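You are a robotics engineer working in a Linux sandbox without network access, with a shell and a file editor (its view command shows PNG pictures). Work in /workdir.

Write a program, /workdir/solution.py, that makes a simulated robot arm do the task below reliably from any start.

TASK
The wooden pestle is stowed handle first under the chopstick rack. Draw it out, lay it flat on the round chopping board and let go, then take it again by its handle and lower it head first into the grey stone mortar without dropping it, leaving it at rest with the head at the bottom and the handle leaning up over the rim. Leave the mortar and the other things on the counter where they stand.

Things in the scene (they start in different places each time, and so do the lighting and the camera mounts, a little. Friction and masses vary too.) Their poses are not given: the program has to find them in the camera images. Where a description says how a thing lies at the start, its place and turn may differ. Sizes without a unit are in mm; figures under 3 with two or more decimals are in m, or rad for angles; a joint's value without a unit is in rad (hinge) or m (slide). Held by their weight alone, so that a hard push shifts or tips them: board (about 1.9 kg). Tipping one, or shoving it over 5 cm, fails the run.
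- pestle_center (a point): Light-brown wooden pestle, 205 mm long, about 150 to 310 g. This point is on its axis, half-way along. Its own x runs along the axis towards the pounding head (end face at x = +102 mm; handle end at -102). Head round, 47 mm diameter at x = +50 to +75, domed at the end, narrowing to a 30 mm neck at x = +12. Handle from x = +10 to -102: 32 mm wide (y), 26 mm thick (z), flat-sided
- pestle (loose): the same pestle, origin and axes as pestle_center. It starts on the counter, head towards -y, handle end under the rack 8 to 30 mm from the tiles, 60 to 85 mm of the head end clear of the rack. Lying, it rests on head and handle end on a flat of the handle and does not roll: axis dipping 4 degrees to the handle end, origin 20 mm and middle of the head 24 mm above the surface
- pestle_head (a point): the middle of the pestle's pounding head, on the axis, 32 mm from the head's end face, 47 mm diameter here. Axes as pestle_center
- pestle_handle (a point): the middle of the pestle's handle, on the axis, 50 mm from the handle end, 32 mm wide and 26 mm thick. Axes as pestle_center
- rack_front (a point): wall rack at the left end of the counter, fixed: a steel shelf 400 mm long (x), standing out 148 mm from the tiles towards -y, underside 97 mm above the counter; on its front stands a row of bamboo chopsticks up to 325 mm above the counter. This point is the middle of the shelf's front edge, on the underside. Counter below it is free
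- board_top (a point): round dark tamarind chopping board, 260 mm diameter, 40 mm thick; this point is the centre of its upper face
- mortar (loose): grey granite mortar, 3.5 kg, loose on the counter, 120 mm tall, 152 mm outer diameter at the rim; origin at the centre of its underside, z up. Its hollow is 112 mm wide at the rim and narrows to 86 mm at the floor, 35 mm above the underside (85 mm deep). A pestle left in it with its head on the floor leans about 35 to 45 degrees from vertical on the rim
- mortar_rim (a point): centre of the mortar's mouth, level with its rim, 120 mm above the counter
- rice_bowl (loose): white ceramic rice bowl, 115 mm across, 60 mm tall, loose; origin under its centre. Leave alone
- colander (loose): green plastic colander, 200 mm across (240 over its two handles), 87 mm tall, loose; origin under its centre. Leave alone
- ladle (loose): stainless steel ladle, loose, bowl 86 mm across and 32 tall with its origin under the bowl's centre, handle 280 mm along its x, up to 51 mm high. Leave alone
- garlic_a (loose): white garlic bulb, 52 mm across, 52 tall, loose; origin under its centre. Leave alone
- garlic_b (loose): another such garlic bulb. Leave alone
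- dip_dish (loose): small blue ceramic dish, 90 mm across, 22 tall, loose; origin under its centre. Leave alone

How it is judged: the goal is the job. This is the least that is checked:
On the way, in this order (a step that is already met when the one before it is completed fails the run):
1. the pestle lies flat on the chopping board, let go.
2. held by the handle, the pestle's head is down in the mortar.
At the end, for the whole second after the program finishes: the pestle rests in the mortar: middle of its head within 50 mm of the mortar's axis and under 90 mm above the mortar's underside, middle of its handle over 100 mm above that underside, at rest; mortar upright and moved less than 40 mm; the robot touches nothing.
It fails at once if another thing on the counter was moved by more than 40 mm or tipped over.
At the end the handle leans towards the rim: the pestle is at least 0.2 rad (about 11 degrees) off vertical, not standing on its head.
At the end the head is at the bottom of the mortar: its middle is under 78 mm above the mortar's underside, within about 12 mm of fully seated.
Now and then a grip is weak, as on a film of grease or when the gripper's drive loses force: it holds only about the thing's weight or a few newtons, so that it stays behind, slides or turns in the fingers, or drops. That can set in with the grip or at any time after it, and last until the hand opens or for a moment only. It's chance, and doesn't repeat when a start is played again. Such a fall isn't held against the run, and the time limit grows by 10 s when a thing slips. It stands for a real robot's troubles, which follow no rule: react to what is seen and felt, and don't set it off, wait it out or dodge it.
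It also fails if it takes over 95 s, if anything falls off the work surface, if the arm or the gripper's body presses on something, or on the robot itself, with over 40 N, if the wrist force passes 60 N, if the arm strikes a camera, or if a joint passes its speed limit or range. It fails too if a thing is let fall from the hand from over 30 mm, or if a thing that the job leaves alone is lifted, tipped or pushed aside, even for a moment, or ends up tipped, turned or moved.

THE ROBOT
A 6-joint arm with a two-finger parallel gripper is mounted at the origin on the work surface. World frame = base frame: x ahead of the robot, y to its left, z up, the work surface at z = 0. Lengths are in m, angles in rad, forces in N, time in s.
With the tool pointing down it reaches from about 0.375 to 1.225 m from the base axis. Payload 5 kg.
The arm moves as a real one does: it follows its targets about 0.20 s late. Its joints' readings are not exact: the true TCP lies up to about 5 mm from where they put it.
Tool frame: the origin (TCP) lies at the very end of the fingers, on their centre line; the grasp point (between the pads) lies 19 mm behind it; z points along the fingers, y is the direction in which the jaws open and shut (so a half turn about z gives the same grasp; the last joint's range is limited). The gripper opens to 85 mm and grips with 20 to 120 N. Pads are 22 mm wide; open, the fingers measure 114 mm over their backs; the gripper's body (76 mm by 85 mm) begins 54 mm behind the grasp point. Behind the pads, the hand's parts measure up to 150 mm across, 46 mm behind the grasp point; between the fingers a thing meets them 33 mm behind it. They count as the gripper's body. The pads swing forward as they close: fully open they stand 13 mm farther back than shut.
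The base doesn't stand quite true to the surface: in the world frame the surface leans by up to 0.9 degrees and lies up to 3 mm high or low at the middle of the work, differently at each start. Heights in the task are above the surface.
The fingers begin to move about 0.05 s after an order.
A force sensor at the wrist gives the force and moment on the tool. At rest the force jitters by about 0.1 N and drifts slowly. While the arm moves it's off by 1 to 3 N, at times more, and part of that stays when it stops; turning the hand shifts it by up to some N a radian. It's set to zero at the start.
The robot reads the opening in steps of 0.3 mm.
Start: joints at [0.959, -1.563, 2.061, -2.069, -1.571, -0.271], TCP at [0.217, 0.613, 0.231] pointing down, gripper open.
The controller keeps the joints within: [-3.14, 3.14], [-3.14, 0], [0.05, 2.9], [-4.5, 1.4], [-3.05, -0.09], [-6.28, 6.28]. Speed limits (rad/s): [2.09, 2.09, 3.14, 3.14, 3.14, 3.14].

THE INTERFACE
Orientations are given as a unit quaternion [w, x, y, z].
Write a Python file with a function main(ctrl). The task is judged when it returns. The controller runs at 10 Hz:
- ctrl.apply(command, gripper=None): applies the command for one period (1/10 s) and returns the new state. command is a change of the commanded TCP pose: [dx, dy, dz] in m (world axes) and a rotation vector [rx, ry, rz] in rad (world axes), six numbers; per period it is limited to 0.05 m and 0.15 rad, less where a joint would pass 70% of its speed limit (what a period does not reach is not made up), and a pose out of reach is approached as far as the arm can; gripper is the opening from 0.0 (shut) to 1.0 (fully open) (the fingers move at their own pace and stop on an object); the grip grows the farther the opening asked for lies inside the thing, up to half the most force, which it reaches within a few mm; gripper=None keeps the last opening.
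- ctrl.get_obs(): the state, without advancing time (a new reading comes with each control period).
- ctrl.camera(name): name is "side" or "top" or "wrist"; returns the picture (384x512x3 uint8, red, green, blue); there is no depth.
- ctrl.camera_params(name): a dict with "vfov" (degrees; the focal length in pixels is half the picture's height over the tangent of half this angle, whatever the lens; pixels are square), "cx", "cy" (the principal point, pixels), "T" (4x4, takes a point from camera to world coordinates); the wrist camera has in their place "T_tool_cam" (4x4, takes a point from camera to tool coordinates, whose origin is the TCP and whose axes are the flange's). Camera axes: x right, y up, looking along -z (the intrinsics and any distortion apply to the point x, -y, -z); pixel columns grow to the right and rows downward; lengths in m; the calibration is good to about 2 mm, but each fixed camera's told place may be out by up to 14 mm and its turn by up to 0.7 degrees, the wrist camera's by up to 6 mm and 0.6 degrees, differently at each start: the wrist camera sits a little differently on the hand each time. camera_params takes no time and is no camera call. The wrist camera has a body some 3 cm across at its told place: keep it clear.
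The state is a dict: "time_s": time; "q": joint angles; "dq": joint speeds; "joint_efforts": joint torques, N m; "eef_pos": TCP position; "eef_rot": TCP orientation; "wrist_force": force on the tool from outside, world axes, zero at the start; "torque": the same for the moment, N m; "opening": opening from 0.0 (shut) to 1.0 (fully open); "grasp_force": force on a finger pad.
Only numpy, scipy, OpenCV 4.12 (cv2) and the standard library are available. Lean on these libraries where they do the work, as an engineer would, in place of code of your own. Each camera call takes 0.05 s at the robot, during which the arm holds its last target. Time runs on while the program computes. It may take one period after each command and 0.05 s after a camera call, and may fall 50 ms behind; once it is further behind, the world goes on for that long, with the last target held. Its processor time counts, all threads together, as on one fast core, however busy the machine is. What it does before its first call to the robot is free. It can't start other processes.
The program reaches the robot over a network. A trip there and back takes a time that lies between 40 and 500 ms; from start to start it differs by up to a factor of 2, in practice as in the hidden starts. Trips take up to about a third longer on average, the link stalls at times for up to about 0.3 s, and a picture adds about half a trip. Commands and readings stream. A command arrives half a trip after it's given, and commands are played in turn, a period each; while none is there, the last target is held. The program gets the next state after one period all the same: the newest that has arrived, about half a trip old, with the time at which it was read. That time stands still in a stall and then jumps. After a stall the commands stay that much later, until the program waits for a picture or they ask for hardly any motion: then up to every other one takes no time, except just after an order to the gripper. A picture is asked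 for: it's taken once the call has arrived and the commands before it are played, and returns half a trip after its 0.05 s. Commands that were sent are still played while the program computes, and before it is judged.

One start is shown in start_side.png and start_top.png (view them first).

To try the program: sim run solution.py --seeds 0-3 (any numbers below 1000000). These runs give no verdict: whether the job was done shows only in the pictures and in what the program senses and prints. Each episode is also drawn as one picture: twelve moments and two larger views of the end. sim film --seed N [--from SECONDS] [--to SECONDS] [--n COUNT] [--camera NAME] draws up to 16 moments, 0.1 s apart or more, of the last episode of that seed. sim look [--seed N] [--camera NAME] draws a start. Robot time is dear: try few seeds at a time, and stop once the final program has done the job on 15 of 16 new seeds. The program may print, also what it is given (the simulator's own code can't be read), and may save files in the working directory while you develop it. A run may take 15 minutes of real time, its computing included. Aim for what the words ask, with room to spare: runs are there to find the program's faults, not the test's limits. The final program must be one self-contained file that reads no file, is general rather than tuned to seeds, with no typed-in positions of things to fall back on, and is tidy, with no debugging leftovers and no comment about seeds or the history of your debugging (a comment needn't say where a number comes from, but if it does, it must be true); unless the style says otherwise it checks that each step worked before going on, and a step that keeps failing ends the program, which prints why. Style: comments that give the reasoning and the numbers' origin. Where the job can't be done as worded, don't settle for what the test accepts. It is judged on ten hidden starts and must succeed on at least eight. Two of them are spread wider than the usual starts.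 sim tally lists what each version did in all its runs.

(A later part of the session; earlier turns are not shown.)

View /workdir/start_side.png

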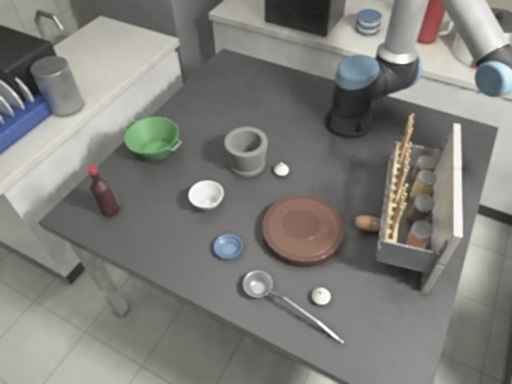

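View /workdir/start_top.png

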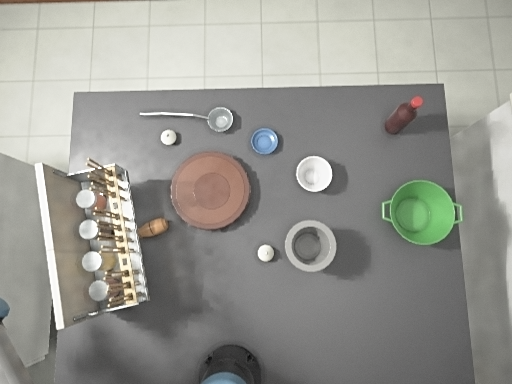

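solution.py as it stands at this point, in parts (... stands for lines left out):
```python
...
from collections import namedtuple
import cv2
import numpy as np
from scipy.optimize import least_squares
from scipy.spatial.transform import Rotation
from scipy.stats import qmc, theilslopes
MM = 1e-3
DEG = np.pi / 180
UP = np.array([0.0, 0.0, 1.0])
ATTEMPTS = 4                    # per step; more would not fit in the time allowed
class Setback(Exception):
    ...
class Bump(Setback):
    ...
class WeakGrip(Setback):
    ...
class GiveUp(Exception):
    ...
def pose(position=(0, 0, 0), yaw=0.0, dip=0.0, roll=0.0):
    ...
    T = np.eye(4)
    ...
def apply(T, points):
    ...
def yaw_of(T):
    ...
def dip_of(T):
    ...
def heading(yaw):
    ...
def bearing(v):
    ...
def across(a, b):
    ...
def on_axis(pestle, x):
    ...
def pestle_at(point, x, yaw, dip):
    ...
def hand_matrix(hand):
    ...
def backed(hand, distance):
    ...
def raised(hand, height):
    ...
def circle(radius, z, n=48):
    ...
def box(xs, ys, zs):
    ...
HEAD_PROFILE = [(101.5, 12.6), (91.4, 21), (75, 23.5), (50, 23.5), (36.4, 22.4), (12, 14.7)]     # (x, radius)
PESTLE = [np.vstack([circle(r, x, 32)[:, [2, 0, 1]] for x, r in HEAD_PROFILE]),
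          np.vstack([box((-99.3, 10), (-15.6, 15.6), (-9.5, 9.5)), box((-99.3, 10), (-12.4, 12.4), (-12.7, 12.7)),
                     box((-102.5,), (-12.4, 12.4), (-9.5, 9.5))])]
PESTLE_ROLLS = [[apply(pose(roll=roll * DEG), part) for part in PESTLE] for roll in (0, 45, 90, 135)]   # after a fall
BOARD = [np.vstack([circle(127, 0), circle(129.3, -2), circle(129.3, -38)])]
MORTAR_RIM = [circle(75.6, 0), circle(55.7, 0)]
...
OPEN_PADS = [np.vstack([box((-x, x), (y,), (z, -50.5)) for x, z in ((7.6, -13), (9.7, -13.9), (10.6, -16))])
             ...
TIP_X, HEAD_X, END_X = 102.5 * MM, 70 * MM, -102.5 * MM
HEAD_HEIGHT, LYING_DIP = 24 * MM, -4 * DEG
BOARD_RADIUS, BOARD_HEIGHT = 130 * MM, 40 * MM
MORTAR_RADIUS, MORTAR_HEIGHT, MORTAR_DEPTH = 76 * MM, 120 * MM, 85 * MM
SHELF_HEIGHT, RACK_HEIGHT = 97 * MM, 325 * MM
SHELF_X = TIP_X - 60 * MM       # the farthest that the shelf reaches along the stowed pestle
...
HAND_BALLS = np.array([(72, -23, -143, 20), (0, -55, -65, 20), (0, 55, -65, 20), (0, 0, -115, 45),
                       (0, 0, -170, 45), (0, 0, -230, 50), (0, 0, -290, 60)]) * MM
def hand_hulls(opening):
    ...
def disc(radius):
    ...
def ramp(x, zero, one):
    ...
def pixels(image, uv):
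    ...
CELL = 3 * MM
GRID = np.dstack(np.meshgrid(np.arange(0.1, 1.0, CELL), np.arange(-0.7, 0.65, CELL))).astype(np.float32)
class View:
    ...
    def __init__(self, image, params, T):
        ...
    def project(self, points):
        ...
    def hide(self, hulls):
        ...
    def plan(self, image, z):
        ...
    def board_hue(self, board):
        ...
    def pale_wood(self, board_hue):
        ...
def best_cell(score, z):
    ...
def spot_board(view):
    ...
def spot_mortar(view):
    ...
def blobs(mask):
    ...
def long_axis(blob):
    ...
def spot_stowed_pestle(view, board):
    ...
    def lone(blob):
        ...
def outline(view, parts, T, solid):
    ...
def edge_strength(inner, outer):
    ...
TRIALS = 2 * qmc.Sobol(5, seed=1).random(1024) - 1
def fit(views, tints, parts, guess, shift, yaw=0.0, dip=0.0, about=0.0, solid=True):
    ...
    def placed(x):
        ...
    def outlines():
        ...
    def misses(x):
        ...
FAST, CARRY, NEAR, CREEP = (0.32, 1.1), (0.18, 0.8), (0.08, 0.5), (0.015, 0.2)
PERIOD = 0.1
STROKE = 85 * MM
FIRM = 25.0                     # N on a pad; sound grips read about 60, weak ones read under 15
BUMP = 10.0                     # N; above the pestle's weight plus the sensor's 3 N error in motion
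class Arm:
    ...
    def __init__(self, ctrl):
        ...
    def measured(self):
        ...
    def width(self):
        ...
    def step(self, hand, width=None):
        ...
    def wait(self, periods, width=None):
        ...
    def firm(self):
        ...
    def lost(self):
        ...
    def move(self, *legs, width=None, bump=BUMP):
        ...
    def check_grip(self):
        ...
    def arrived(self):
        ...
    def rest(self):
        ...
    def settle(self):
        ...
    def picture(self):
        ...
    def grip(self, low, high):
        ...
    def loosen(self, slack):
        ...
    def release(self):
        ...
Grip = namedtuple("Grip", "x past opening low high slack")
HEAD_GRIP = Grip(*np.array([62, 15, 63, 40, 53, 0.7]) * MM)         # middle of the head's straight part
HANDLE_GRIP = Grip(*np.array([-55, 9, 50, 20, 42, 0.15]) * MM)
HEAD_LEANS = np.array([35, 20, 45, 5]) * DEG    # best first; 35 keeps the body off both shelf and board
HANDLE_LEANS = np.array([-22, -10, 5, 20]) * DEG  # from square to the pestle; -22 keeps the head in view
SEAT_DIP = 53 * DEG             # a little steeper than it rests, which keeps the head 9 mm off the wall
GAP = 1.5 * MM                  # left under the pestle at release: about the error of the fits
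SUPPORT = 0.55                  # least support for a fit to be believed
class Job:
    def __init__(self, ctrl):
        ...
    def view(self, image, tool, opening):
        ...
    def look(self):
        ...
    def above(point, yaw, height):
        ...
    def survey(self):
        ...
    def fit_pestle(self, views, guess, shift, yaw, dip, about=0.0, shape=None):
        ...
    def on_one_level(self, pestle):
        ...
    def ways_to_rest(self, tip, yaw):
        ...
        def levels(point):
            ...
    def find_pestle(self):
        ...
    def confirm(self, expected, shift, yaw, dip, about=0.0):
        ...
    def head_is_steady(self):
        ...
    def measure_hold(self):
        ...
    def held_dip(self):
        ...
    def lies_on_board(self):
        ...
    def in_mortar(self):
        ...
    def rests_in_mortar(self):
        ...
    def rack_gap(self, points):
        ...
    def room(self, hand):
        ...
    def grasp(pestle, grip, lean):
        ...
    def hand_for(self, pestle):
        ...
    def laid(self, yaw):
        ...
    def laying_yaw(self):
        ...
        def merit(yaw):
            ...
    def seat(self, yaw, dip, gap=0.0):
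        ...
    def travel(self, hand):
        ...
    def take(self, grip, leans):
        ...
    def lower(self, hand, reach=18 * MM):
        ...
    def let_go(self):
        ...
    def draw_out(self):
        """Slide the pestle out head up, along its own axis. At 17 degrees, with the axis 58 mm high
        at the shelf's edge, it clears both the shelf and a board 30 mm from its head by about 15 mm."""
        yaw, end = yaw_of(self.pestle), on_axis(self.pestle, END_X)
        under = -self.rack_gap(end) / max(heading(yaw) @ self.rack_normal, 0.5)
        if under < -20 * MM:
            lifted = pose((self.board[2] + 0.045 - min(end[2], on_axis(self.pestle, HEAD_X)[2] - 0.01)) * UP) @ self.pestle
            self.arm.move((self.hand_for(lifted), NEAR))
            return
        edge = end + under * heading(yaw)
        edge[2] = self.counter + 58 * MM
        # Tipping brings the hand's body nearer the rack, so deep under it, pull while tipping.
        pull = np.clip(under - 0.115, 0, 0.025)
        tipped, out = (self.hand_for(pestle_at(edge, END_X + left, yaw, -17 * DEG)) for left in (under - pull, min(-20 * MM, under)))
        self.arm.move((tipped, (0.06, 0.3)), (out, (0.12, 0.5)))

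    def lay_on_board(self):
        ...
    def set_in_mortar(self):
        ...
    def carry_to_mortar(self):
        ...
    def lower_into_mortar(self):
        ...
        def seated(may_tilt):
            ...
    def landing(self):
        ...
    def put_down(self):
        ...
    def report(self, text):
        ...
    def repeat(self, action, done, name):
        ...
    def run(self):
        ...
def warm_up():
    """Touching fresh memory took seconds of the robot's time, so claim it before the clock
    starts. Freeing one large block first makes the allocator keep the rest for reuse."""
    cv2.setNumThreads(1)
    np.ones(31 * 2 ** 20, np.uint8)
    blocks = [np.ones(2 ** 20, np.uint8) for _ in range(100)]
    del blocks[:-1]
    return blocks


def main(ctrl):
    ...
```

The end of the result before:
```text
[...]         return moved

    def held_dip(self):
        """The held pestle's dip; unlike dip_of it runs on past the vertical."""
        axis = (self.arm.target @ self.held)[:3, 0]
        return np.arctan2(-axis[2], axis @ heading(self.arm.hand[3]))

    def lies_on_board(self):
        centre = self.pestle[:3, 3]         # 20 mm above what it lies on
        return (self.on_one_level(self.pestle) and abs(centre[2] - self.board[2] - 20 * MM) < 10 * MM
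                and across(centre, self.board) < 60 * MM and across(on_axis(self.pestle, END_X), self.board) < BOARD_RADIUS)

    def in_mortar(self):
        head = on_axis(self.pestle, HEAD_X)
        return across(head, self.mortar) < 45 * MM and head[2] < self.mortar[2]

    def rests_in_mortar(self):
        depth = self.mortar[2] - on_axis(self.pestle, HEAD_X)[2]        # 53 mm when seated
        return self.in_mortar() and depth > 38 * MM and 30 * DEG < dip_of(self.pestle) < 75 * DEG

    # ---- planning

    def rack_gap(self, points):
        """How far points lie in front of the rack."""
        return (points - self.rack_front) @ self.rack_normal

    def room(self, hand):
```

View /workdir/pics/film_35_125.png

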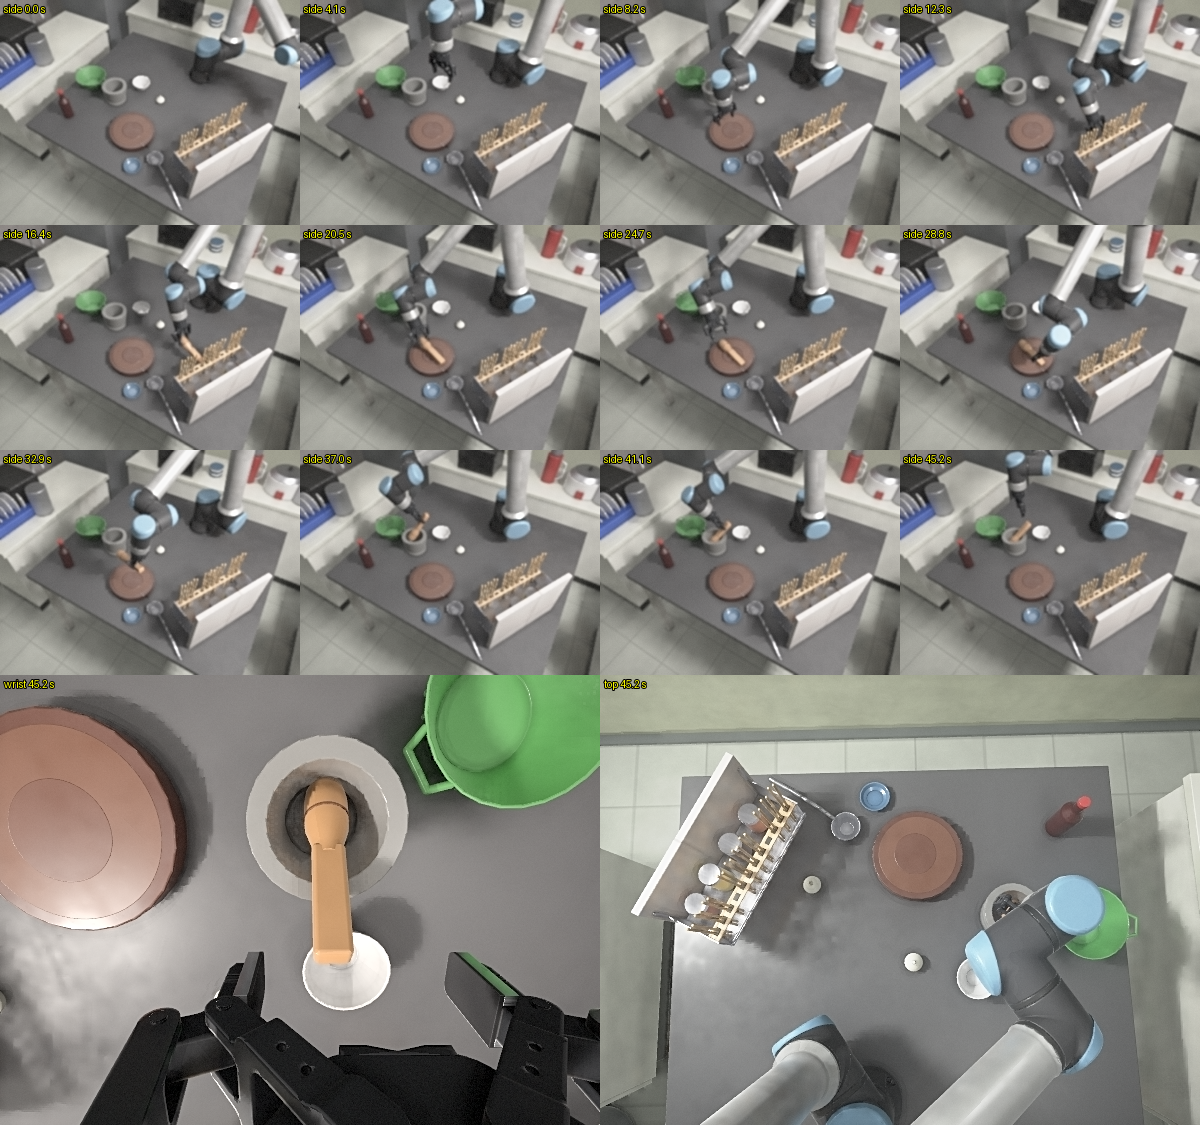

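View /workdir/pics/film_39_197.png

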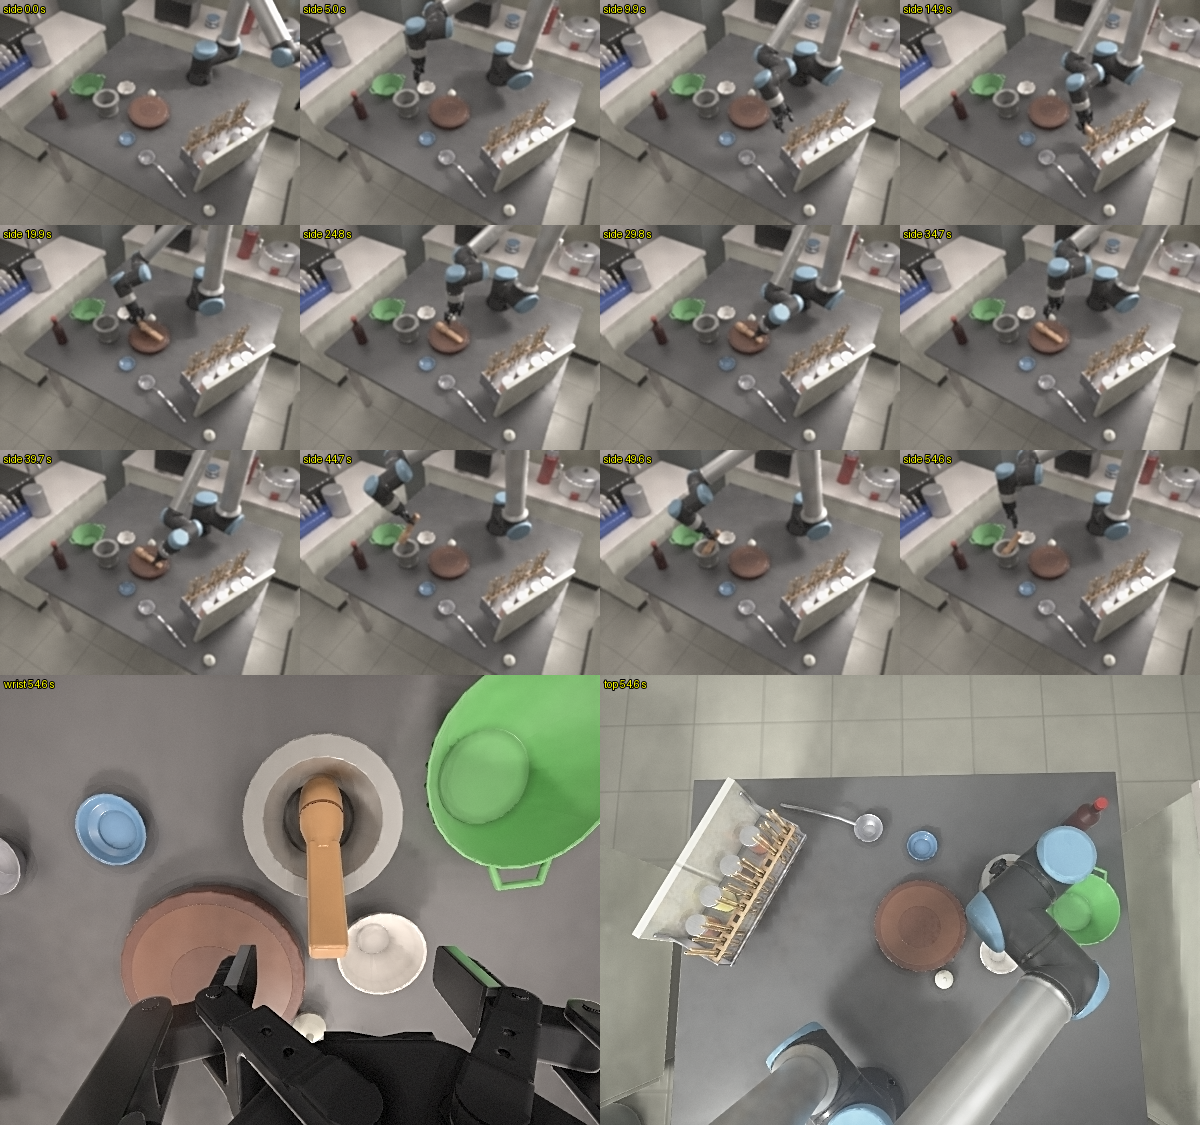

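```bash
cd /workdir && ls pics | head -5; ls pics | grep -c look; ls pics | grep 125; ls; sim --help 2>&1 | head -30
```

```text
film_13_3.png
film_13_4.png
film_13_5.png
film_13_6.png
film_17_10.png
68
film_35_125.png
b3.py
bund.py
bund2.py
c.py
dev.py
ed.py
go.sh
inj.py
log
looks
m1.png
m2.png
mock.py
mont.py
ov.py
p0.py
p1.py
part1.py
pics
plan.json
probe.py
rp.py
show.py
solution.py
st.py
start_side.png
start_top.png
t1.py
t2.py
t3.py
tail.py
vis.py
usage: sim [-h] {run,look,film,tally} ...

positional arguments:
  {run,look,film,tally}

options:
  -h, --help            show this help message and exit
```

```bash
cd /workdir && ls looks | head -4; ls looks | grep 125; python3 -c "
import cv2,glob
for f in glob.glob('looks/*125*')+['pics/film_35_125.png']: print(f,cv2.imread(f).shape)"; sim look --seed 1000 --camera top; sim look -h
```

```text
side_0.png
side_1.png
side_10.png
side_11.png
top_125.png
looks/top_125.png (384, 512, 3)
pics/film_35_125.png (1125, 1200, 3)
picture: /workdir/pics/look_169.png
usage: sim look [-h] [--seed SEED] [--camera CAMERA]

options:
  -h, --help       show this help message and exit
  --seed SEED
  --camera CAMERA
```

```bash
cd /workdir && cat > cmp.py <<'E'
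import sys,glob,subprocess,cv2,os,numpy as np
rows=[]
for s in sys.argv[1:]:
    f=f'looks/top_{s}.png'
    if not os.path.exists(f):
        p=subprocess.run(['sim','look','--seed',s,'--camera','top'],capture_output=True,text=True).stdout.split()[-1]; os.rename(p,f)
    a=cv2.resize(cv2.imread(f),(600,450),interpolation=cv2.INTER_CUBIC)
    F=cv2.imread(max(glob.glob(f'pics/film_*_{s}.png'),key=os.path.getmtime))
    b=F[675:,600:]; w=F[675:,:600]
    g=lambda x:cv2.cvtColor(x,cv2.COLOR_BGR2GRAY)
    rows.append(np.hstack([w,np.dstack([g(b),g(b),g(a)])]))
cv2.imwrite('m1.png',np.vstack(rows))
E
python3 cmp.py 138 125 197
```

View /workdir/m1.png

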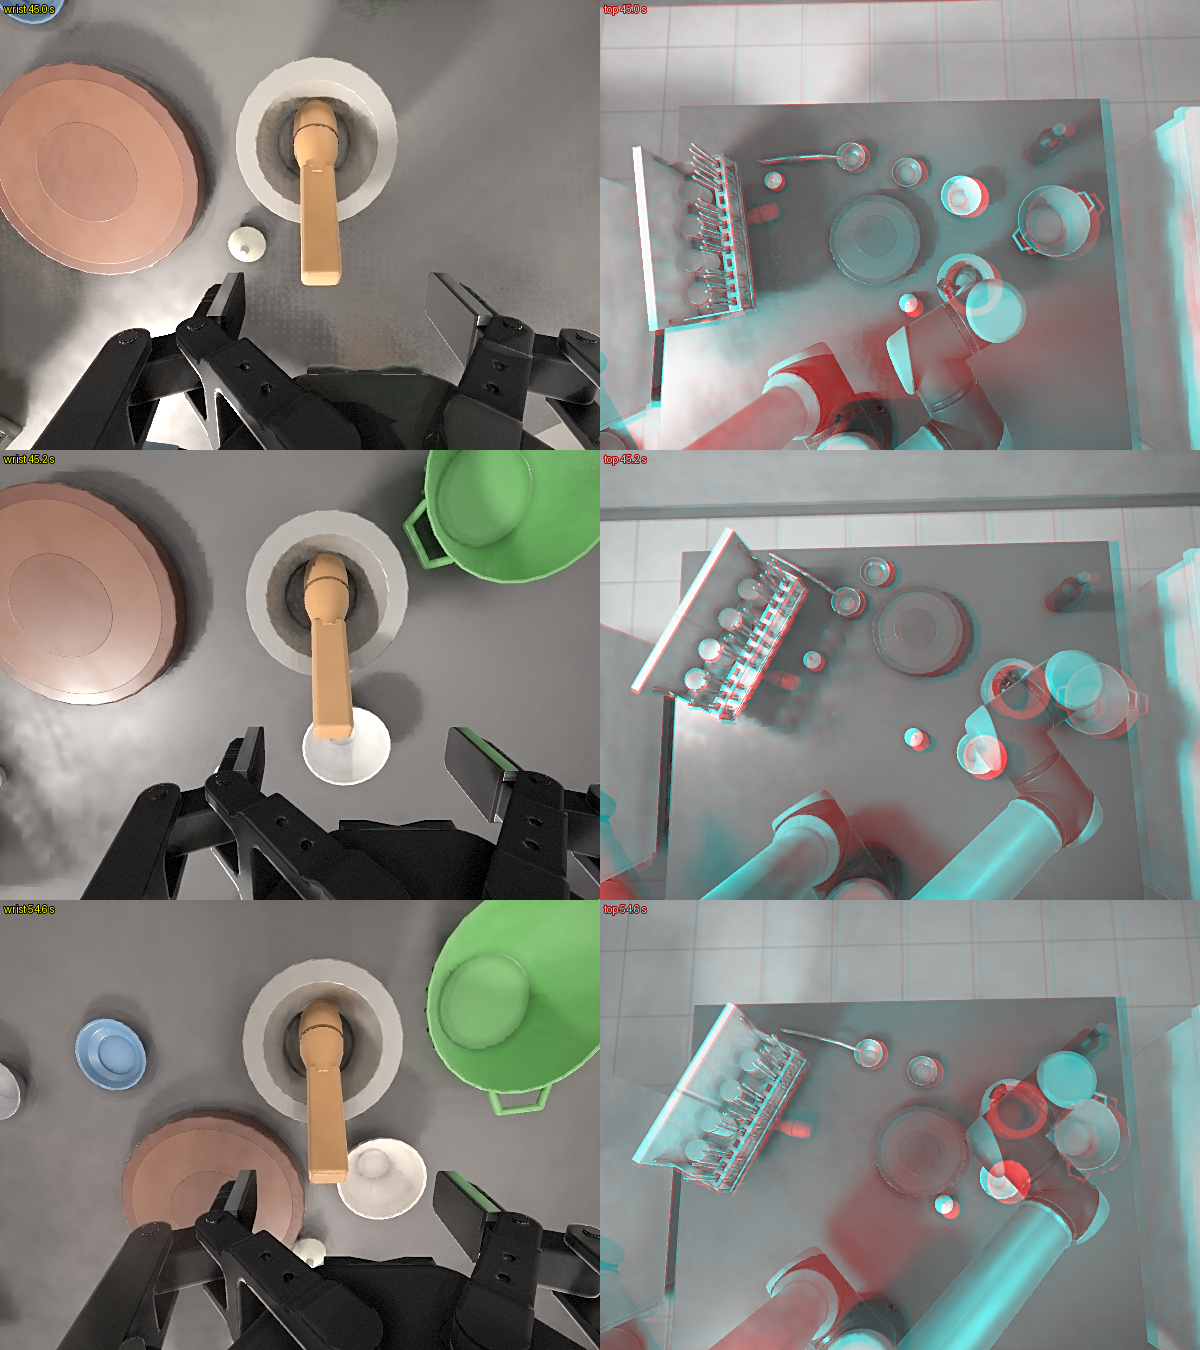

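```bash
cd /workdir && python3 - <<'E'
s=open('cmp.py').read()
s=s.replace("    rows.append","""    S=cv2.SIFT_create();k1,d1=S.detectAndCompute(g(a),None);k2,d2=S.detectAndCompute(g(b),None)
    m=[x for x,y in cv2.BFMatcher().knnMatch(d1,d2,k=2) if x.distance<.75*y.distance]
    A,inl=cv2.estimateAffine2D(np.float32([k1[x.queryIdx].pt for x in m]),np.float32([k2[x.trainIdx].pt for x in m]),ransacReprojThreshold=1.2)
    print(s,A.round(3).ravel(),inl.sum()); a=cv2.warpAffine(a,A,(600,450))
    rows.append""")
open('cmp.py','w').write(s)
E
python3 cmp.py 138 125 197
```

View /workdir/m1.png

```text
138 [0.979 0.003 0.085 0.    0.98  1.561] 48
125 [ 9.800e-01 -2.000e-03  6.500e-01 -3.000e-03  9.750e-01  2.646e+00] 55
197 [ 9.790e-01 -1.000e-03  9.010e-01  1.000e-03  9.810e-01  1.256e+00] 24
```

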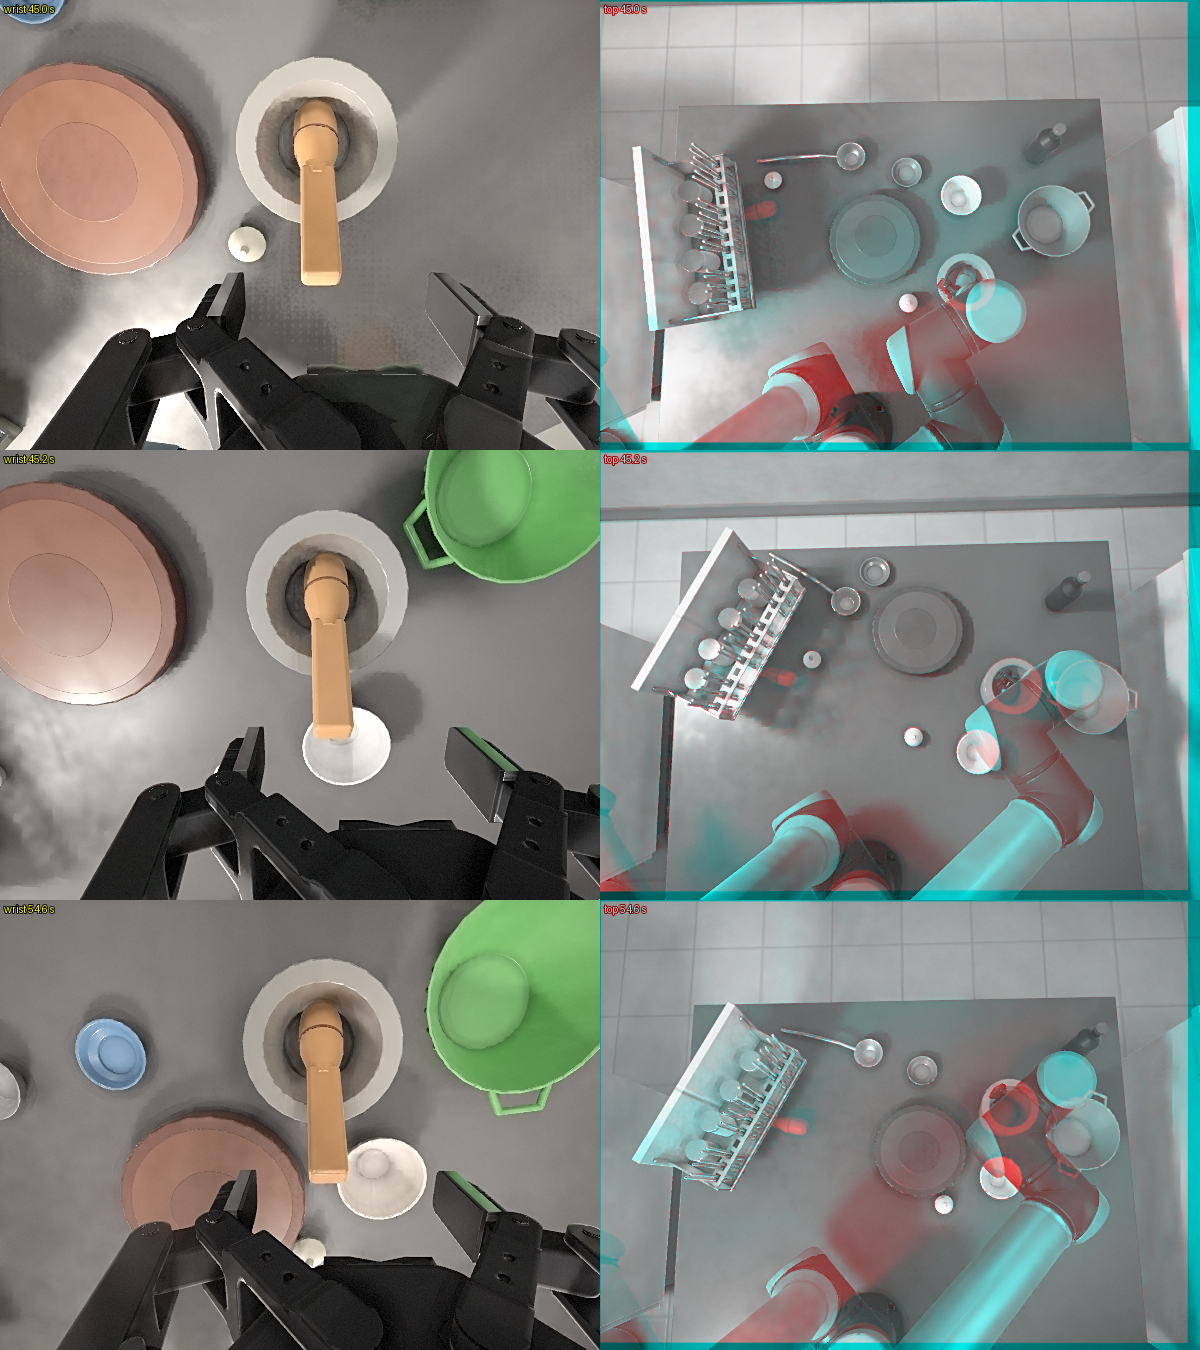

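```bash
cd /workdir && awk 'length>120{print NR": "length": "$0}' solution.py; cat ed.py; python3 -m pyflakes solution.py 2>&1 | head
```

```text
215: 121:     centre, filled = best_cell(cv2.filter2D(view.plan(view.wood, BOARD_HEIGHT), -1, kernel / kernel.sum()), BOARD_HEIGHT)
241: 128:     count, labels, stats, _ = cv2.connectedComponentsWithStats(cv2.morphologyEx(mask.astype(np.uint8), cv2.MORPH_OPEN, disc(3)))
408: 123:         self.state = self.ctrl.apply(np.r_[T[:3, 3] - self.target[:3, 3], turn], None if width is None else width / STROKE)
435: 139:         samples = np.column_stack([np.convolve(np.interp(ticks, times, column), np.ones(3) / 3, "valid") for column in np.transpose(path)])
613: 124:         found, support = fit([self.view(*mortar_shot)], [None], MORTAR_RIM, pose(mortar + error), (18, 18, 12), solid=False)
637: 133:             return {self.board[2] - BOARD_HEIGHT * (across(point, self.board) > BOARD_RADIUS + margin) for margin in (-0.015, 0.035)}
639: 135:         return [pestle_at(head + (under_head + HEAD_HEIGHT) * UP, HEAD_X, yaw, LYING_DIP - (under_head - under_end) / (HEAD_X - END_X))
657: 137:             fits = [self.fit_pestle([view], guess, (20, 15, 12), 10, 1 if self.on_one_level(guess) else 10, HEAD_X) for guess in guesses]
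660: 121:                 fits = [(*self.fit_pestle([view], guess, (8, 5, 5), 4, 1, shape=shape), shape) for shape in PESTLE_ROLLS]
719: 124:                 and across(centre, self.board) < 60 * MM and across(on_axis(self.pestle, END_X), self.board) < BOARD_RADIUS)
812: 132:         self.held = np.linalg.inv(hand_matrix(hand)) @ pestle_at(on_axis(self.pestle, grip.x), grip.x, hand[3], dip_of(self.pestle))
844: 123:             lifted = pose((self.board[2] + 0.045 - min(end[2], on_axis(self.pestle, HEAD_X)[2] - 0.01)) * UP) @ self.pestle
851: 133:         tipped, out = (self.hand_for(pestle_at(edge, END_X + left, yaw, -17 * DEG)) for left in (under - pull, min(-20 * MM, under)))
904: 137:             arm.move((raised(start, 0.06), CARRY), (np.r_[start[:2], over[2], start[3], (start[4] + over[4]) / 2], CARRY), (over, CARRY))
973: 133:                     self.lower(np.r_[self.mortar[:2], self.mortar[2] - MORTAR_DEPTH + TIP_X - self.grip_x, arm.hand[3:]], reach=0.05)
s=open('solution.py').read()
def rep(a,b):
    global s
    assert s.count(a)==1,(s.count(a),a); s=s.replace(a,b)
def span(a,b,new):
    global s
    assert s.count(a)==1,(s.count(a),a)
    i=s.index(a);j=s.index(b,i);s=s[:i]+new+s[j:]
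def save(): open('solution.py','w').write(s)
```

```bash
cd /workdir && cp solution.py log/sol_before_tidy.py && python3 - <<'E'
from ed import *
rep("""    centre, filled = best_cell(cv2.filter2D(view.plan(view.wood, BOARD_HEIGHT), -1, kernel / kernel.sum()), BOARD_HEIGHT)
""","""    brown = cv2.filter2D(view.plan(view.wood, BOARD_HEIGHT), -1, kernel / kernel.sum())
    centre, filled = best_cell(brown, BOARD_HEIGHT)
""")
rep("""    count, labels, stats, _ = cv2.connectedComponentsWithStats(cv2.morphologyEx(mask.astype(np.uint8), cv2.MORPH_OPEN, disc(3)))
""","""    wide = cv2.morphologyEx(mask.astype(np.uint8), cv2.MORPH_OPEN, disc(3))
    count, labels, stats, _ = cv2.connectedComponentsWithStats(wide)
""")
rep("""        self.state = self.ctrl.apply(np.r_[T[:3, 3] - self.target[:3, 3], turn], None if width is None else width / STROKE)
""","""        command = np.r_[T[:3, 3] - self.target[:3, 3], turn]
        self.state = self.ctrl.apply(command, None if width is None else width / STROKE)
""")
rep("""np.ones(3) / 3, "valid") for column in np.transpose(path)])""","""np.ones(3) / 3, "valid")
                                   for column in np.transpose(path)])""")
rep("""        found, support = fit([self.view(*mortar_shot)], [None], MORTAR_RIM, pose(mortar + error), (18, 18, 12), solid=False)
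""","""        view = self.view(*mortar_shot)
        found, support = fit([view], [None], MORTAR_RIM, pose(mortar + error), (18, 18, 12), solid=False)
""")
rep("""BOARD_RADIUS + margin) for margin in (-0.015, 0.035)}""","""BOARD_RADIUS + margin)
                    for margin in (-0.015, 0.035)}""")
rep("""HEAD_X, yaw, LYING_DIP - (under_head - under_end) / (HEAD_X - END_X))""","""HEAD_X, yaw,
                          LYING_DIP - (under_head - under_end) / (HEAD_X - END_X))""")
rep("""else 10, HEAD_X) for guess in guesses]""","""else 10, HEAD_X)
                    for guess in guesses]""")
rep("""shape=shape), shape) for shape in PESTLE_ROLLS]""","""shape=shape), shape)
                        for shape in PESTLE_ROLLS]""")
rep("""                and across(centre, self.board) < 60 * MM and across(on_axis""","""                and across(centre, self.board) < 60 * MM
                and across(on_axis""")
rep("""        self.held = np.linalg.inv(hand_matrix(hand)) @ pestle_at(on_axis(self.pestle, grip.x), grip.x, hand[3], dip_of(self.pestle))
""","""        squared = pestle_at(on_axis(self.pestle, grip.x), grip.x, hand[3], dip_of(self.pestle))
        self.held = np.linalg.inv(hand_matrix(hand)) @ squared
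""")
rep("""        if under < -20 * MM:
            lifted = pose((self.board[2] + 0.045 - min(end[2], on_axis(self.pestle, HEAD_X)[2] - 0.01)) * UP) @ self.pestle
            self.arm.move((self.hand_for(lifted), NEAR))
""","""        if under < -20 * MM:        # already out, after a setback: just lift it
            lowest = min(end[2], on_axis(self.pestle, HEAD_X)[2] - 0.01)
            self.arm.move((self.hand_for(pose((self.board[2] + 0.045 - lowest) * UP) @ self.pestle), NEAR))
""")
rep("""-17 * DEG)) for left in (under - pull, min(-20 * MM, under)))""","""-17 * DEG))
                       for left in (under - pull, min(-20 * MM, under)))""")
rep("""        try:
            arm.move((raised(start, 0.06), CARRY), (np.r_[start[:2], over[2], start[3], (start[4] + over[4]) / 2], CARRY), (over, CARRY))
""","""        half_tipped = np.r_[start[:2], over[2], start[3], (start[4] + over[4]) / 2]
        try:
            arm.move((raised(start, 0.06), CARRY), (half_tipped, CARRY), (over, CARRY))
""")
rep("""                    self.lower(np.r_[self.mortar[:2], self.mortar[2] - MORTAR_DEPTH + TIP_X - self.grip_x, arm.hand[3:]], reach=0.05)
""","""                    height = self.mortar[2] - MORTAR_DEPTH + TIP_X - self.grip_x
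                    self.lower(np.r_[self.mortar[:2], height, arm.hand[3:]], reach=0.05)
""")
rep("""Touching fresh memory took seconds of the robot's time, so claim it before the clock
    starts.""","""Touching fresh memory can take seconds of the robot's time, so claim it before the clock
    starts.""")
save()
E
awk 'length>120{print NR}' solution.py; python3 mock.py 2>&1 | tail -8; sim run solution.py --seeds 1000-1003
```

```text
Counter({'ok': 277, "GiveUp('after 4 attempts the pestle is not flat on the board')": 14, "GiveUp('there is no safe place for the pestle, which is still in the hand')": 7, "GiveUp('the pestle lies where the hand has no room')": 2})
seed 1000: ran (43.1 s, 0.38 s of it while the program computed)
  peaks (forces smoothed over 0.04 s; joint_speed as a share of its limit): {'wrist_N': 13.63, 'joint_speed': 0.37}
  printed:
    23.9 s: the pestle is flat on the board.
    41.6 s: the pestle is resting in the mortar.
seed 1001: ran (45.47 s, 0.45 s of it while the program computed)
  peaks (forces smoothed over 0.04 s; joint_speed as a share of its limit): {'wrist_N': 11.44, 'joint_speed': 0.53}
  printed:
    25.1 s: the pestle is flat on the board.
    44.0 s: the pestle is resting in the mortar.
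seed 1002: stopped at 11.12 s: the arm or the gripper's body pressed on something with over 40 N (11.12 s, 0.23 s of it while the program computed)
  peaks (forces smoothed over 0.04 s; joint_speed as a share of its limit): {'wrist_N': 3.4, 'joint_speed': 0.63}
seed 1003: ran (43.78 s, 0.44 s of it while the program computed)
  peaks (forces smoothed over 0.04 s; joint_speed as a share of its limit): {'wrist_N': 10.4, 'joint_speed': 0.33}
  printed:
    24.8 s: the pestle is flat on the board.
    42.4 s: the pestle is resting in the mortar.
seed 1000 drawn, picture: /workdir/pics/film_43_1000.png
seed 1001 drawn, picture: /workdir/pics/film_43_1001.png
seed 1002 drawn, picture: /workdir/pics/film_43_1002.png
seed 1003 drawn, picture: /workdir/pics/film_43_1003.png
4 run
```

View /workdir/pics/film_43_1002.png

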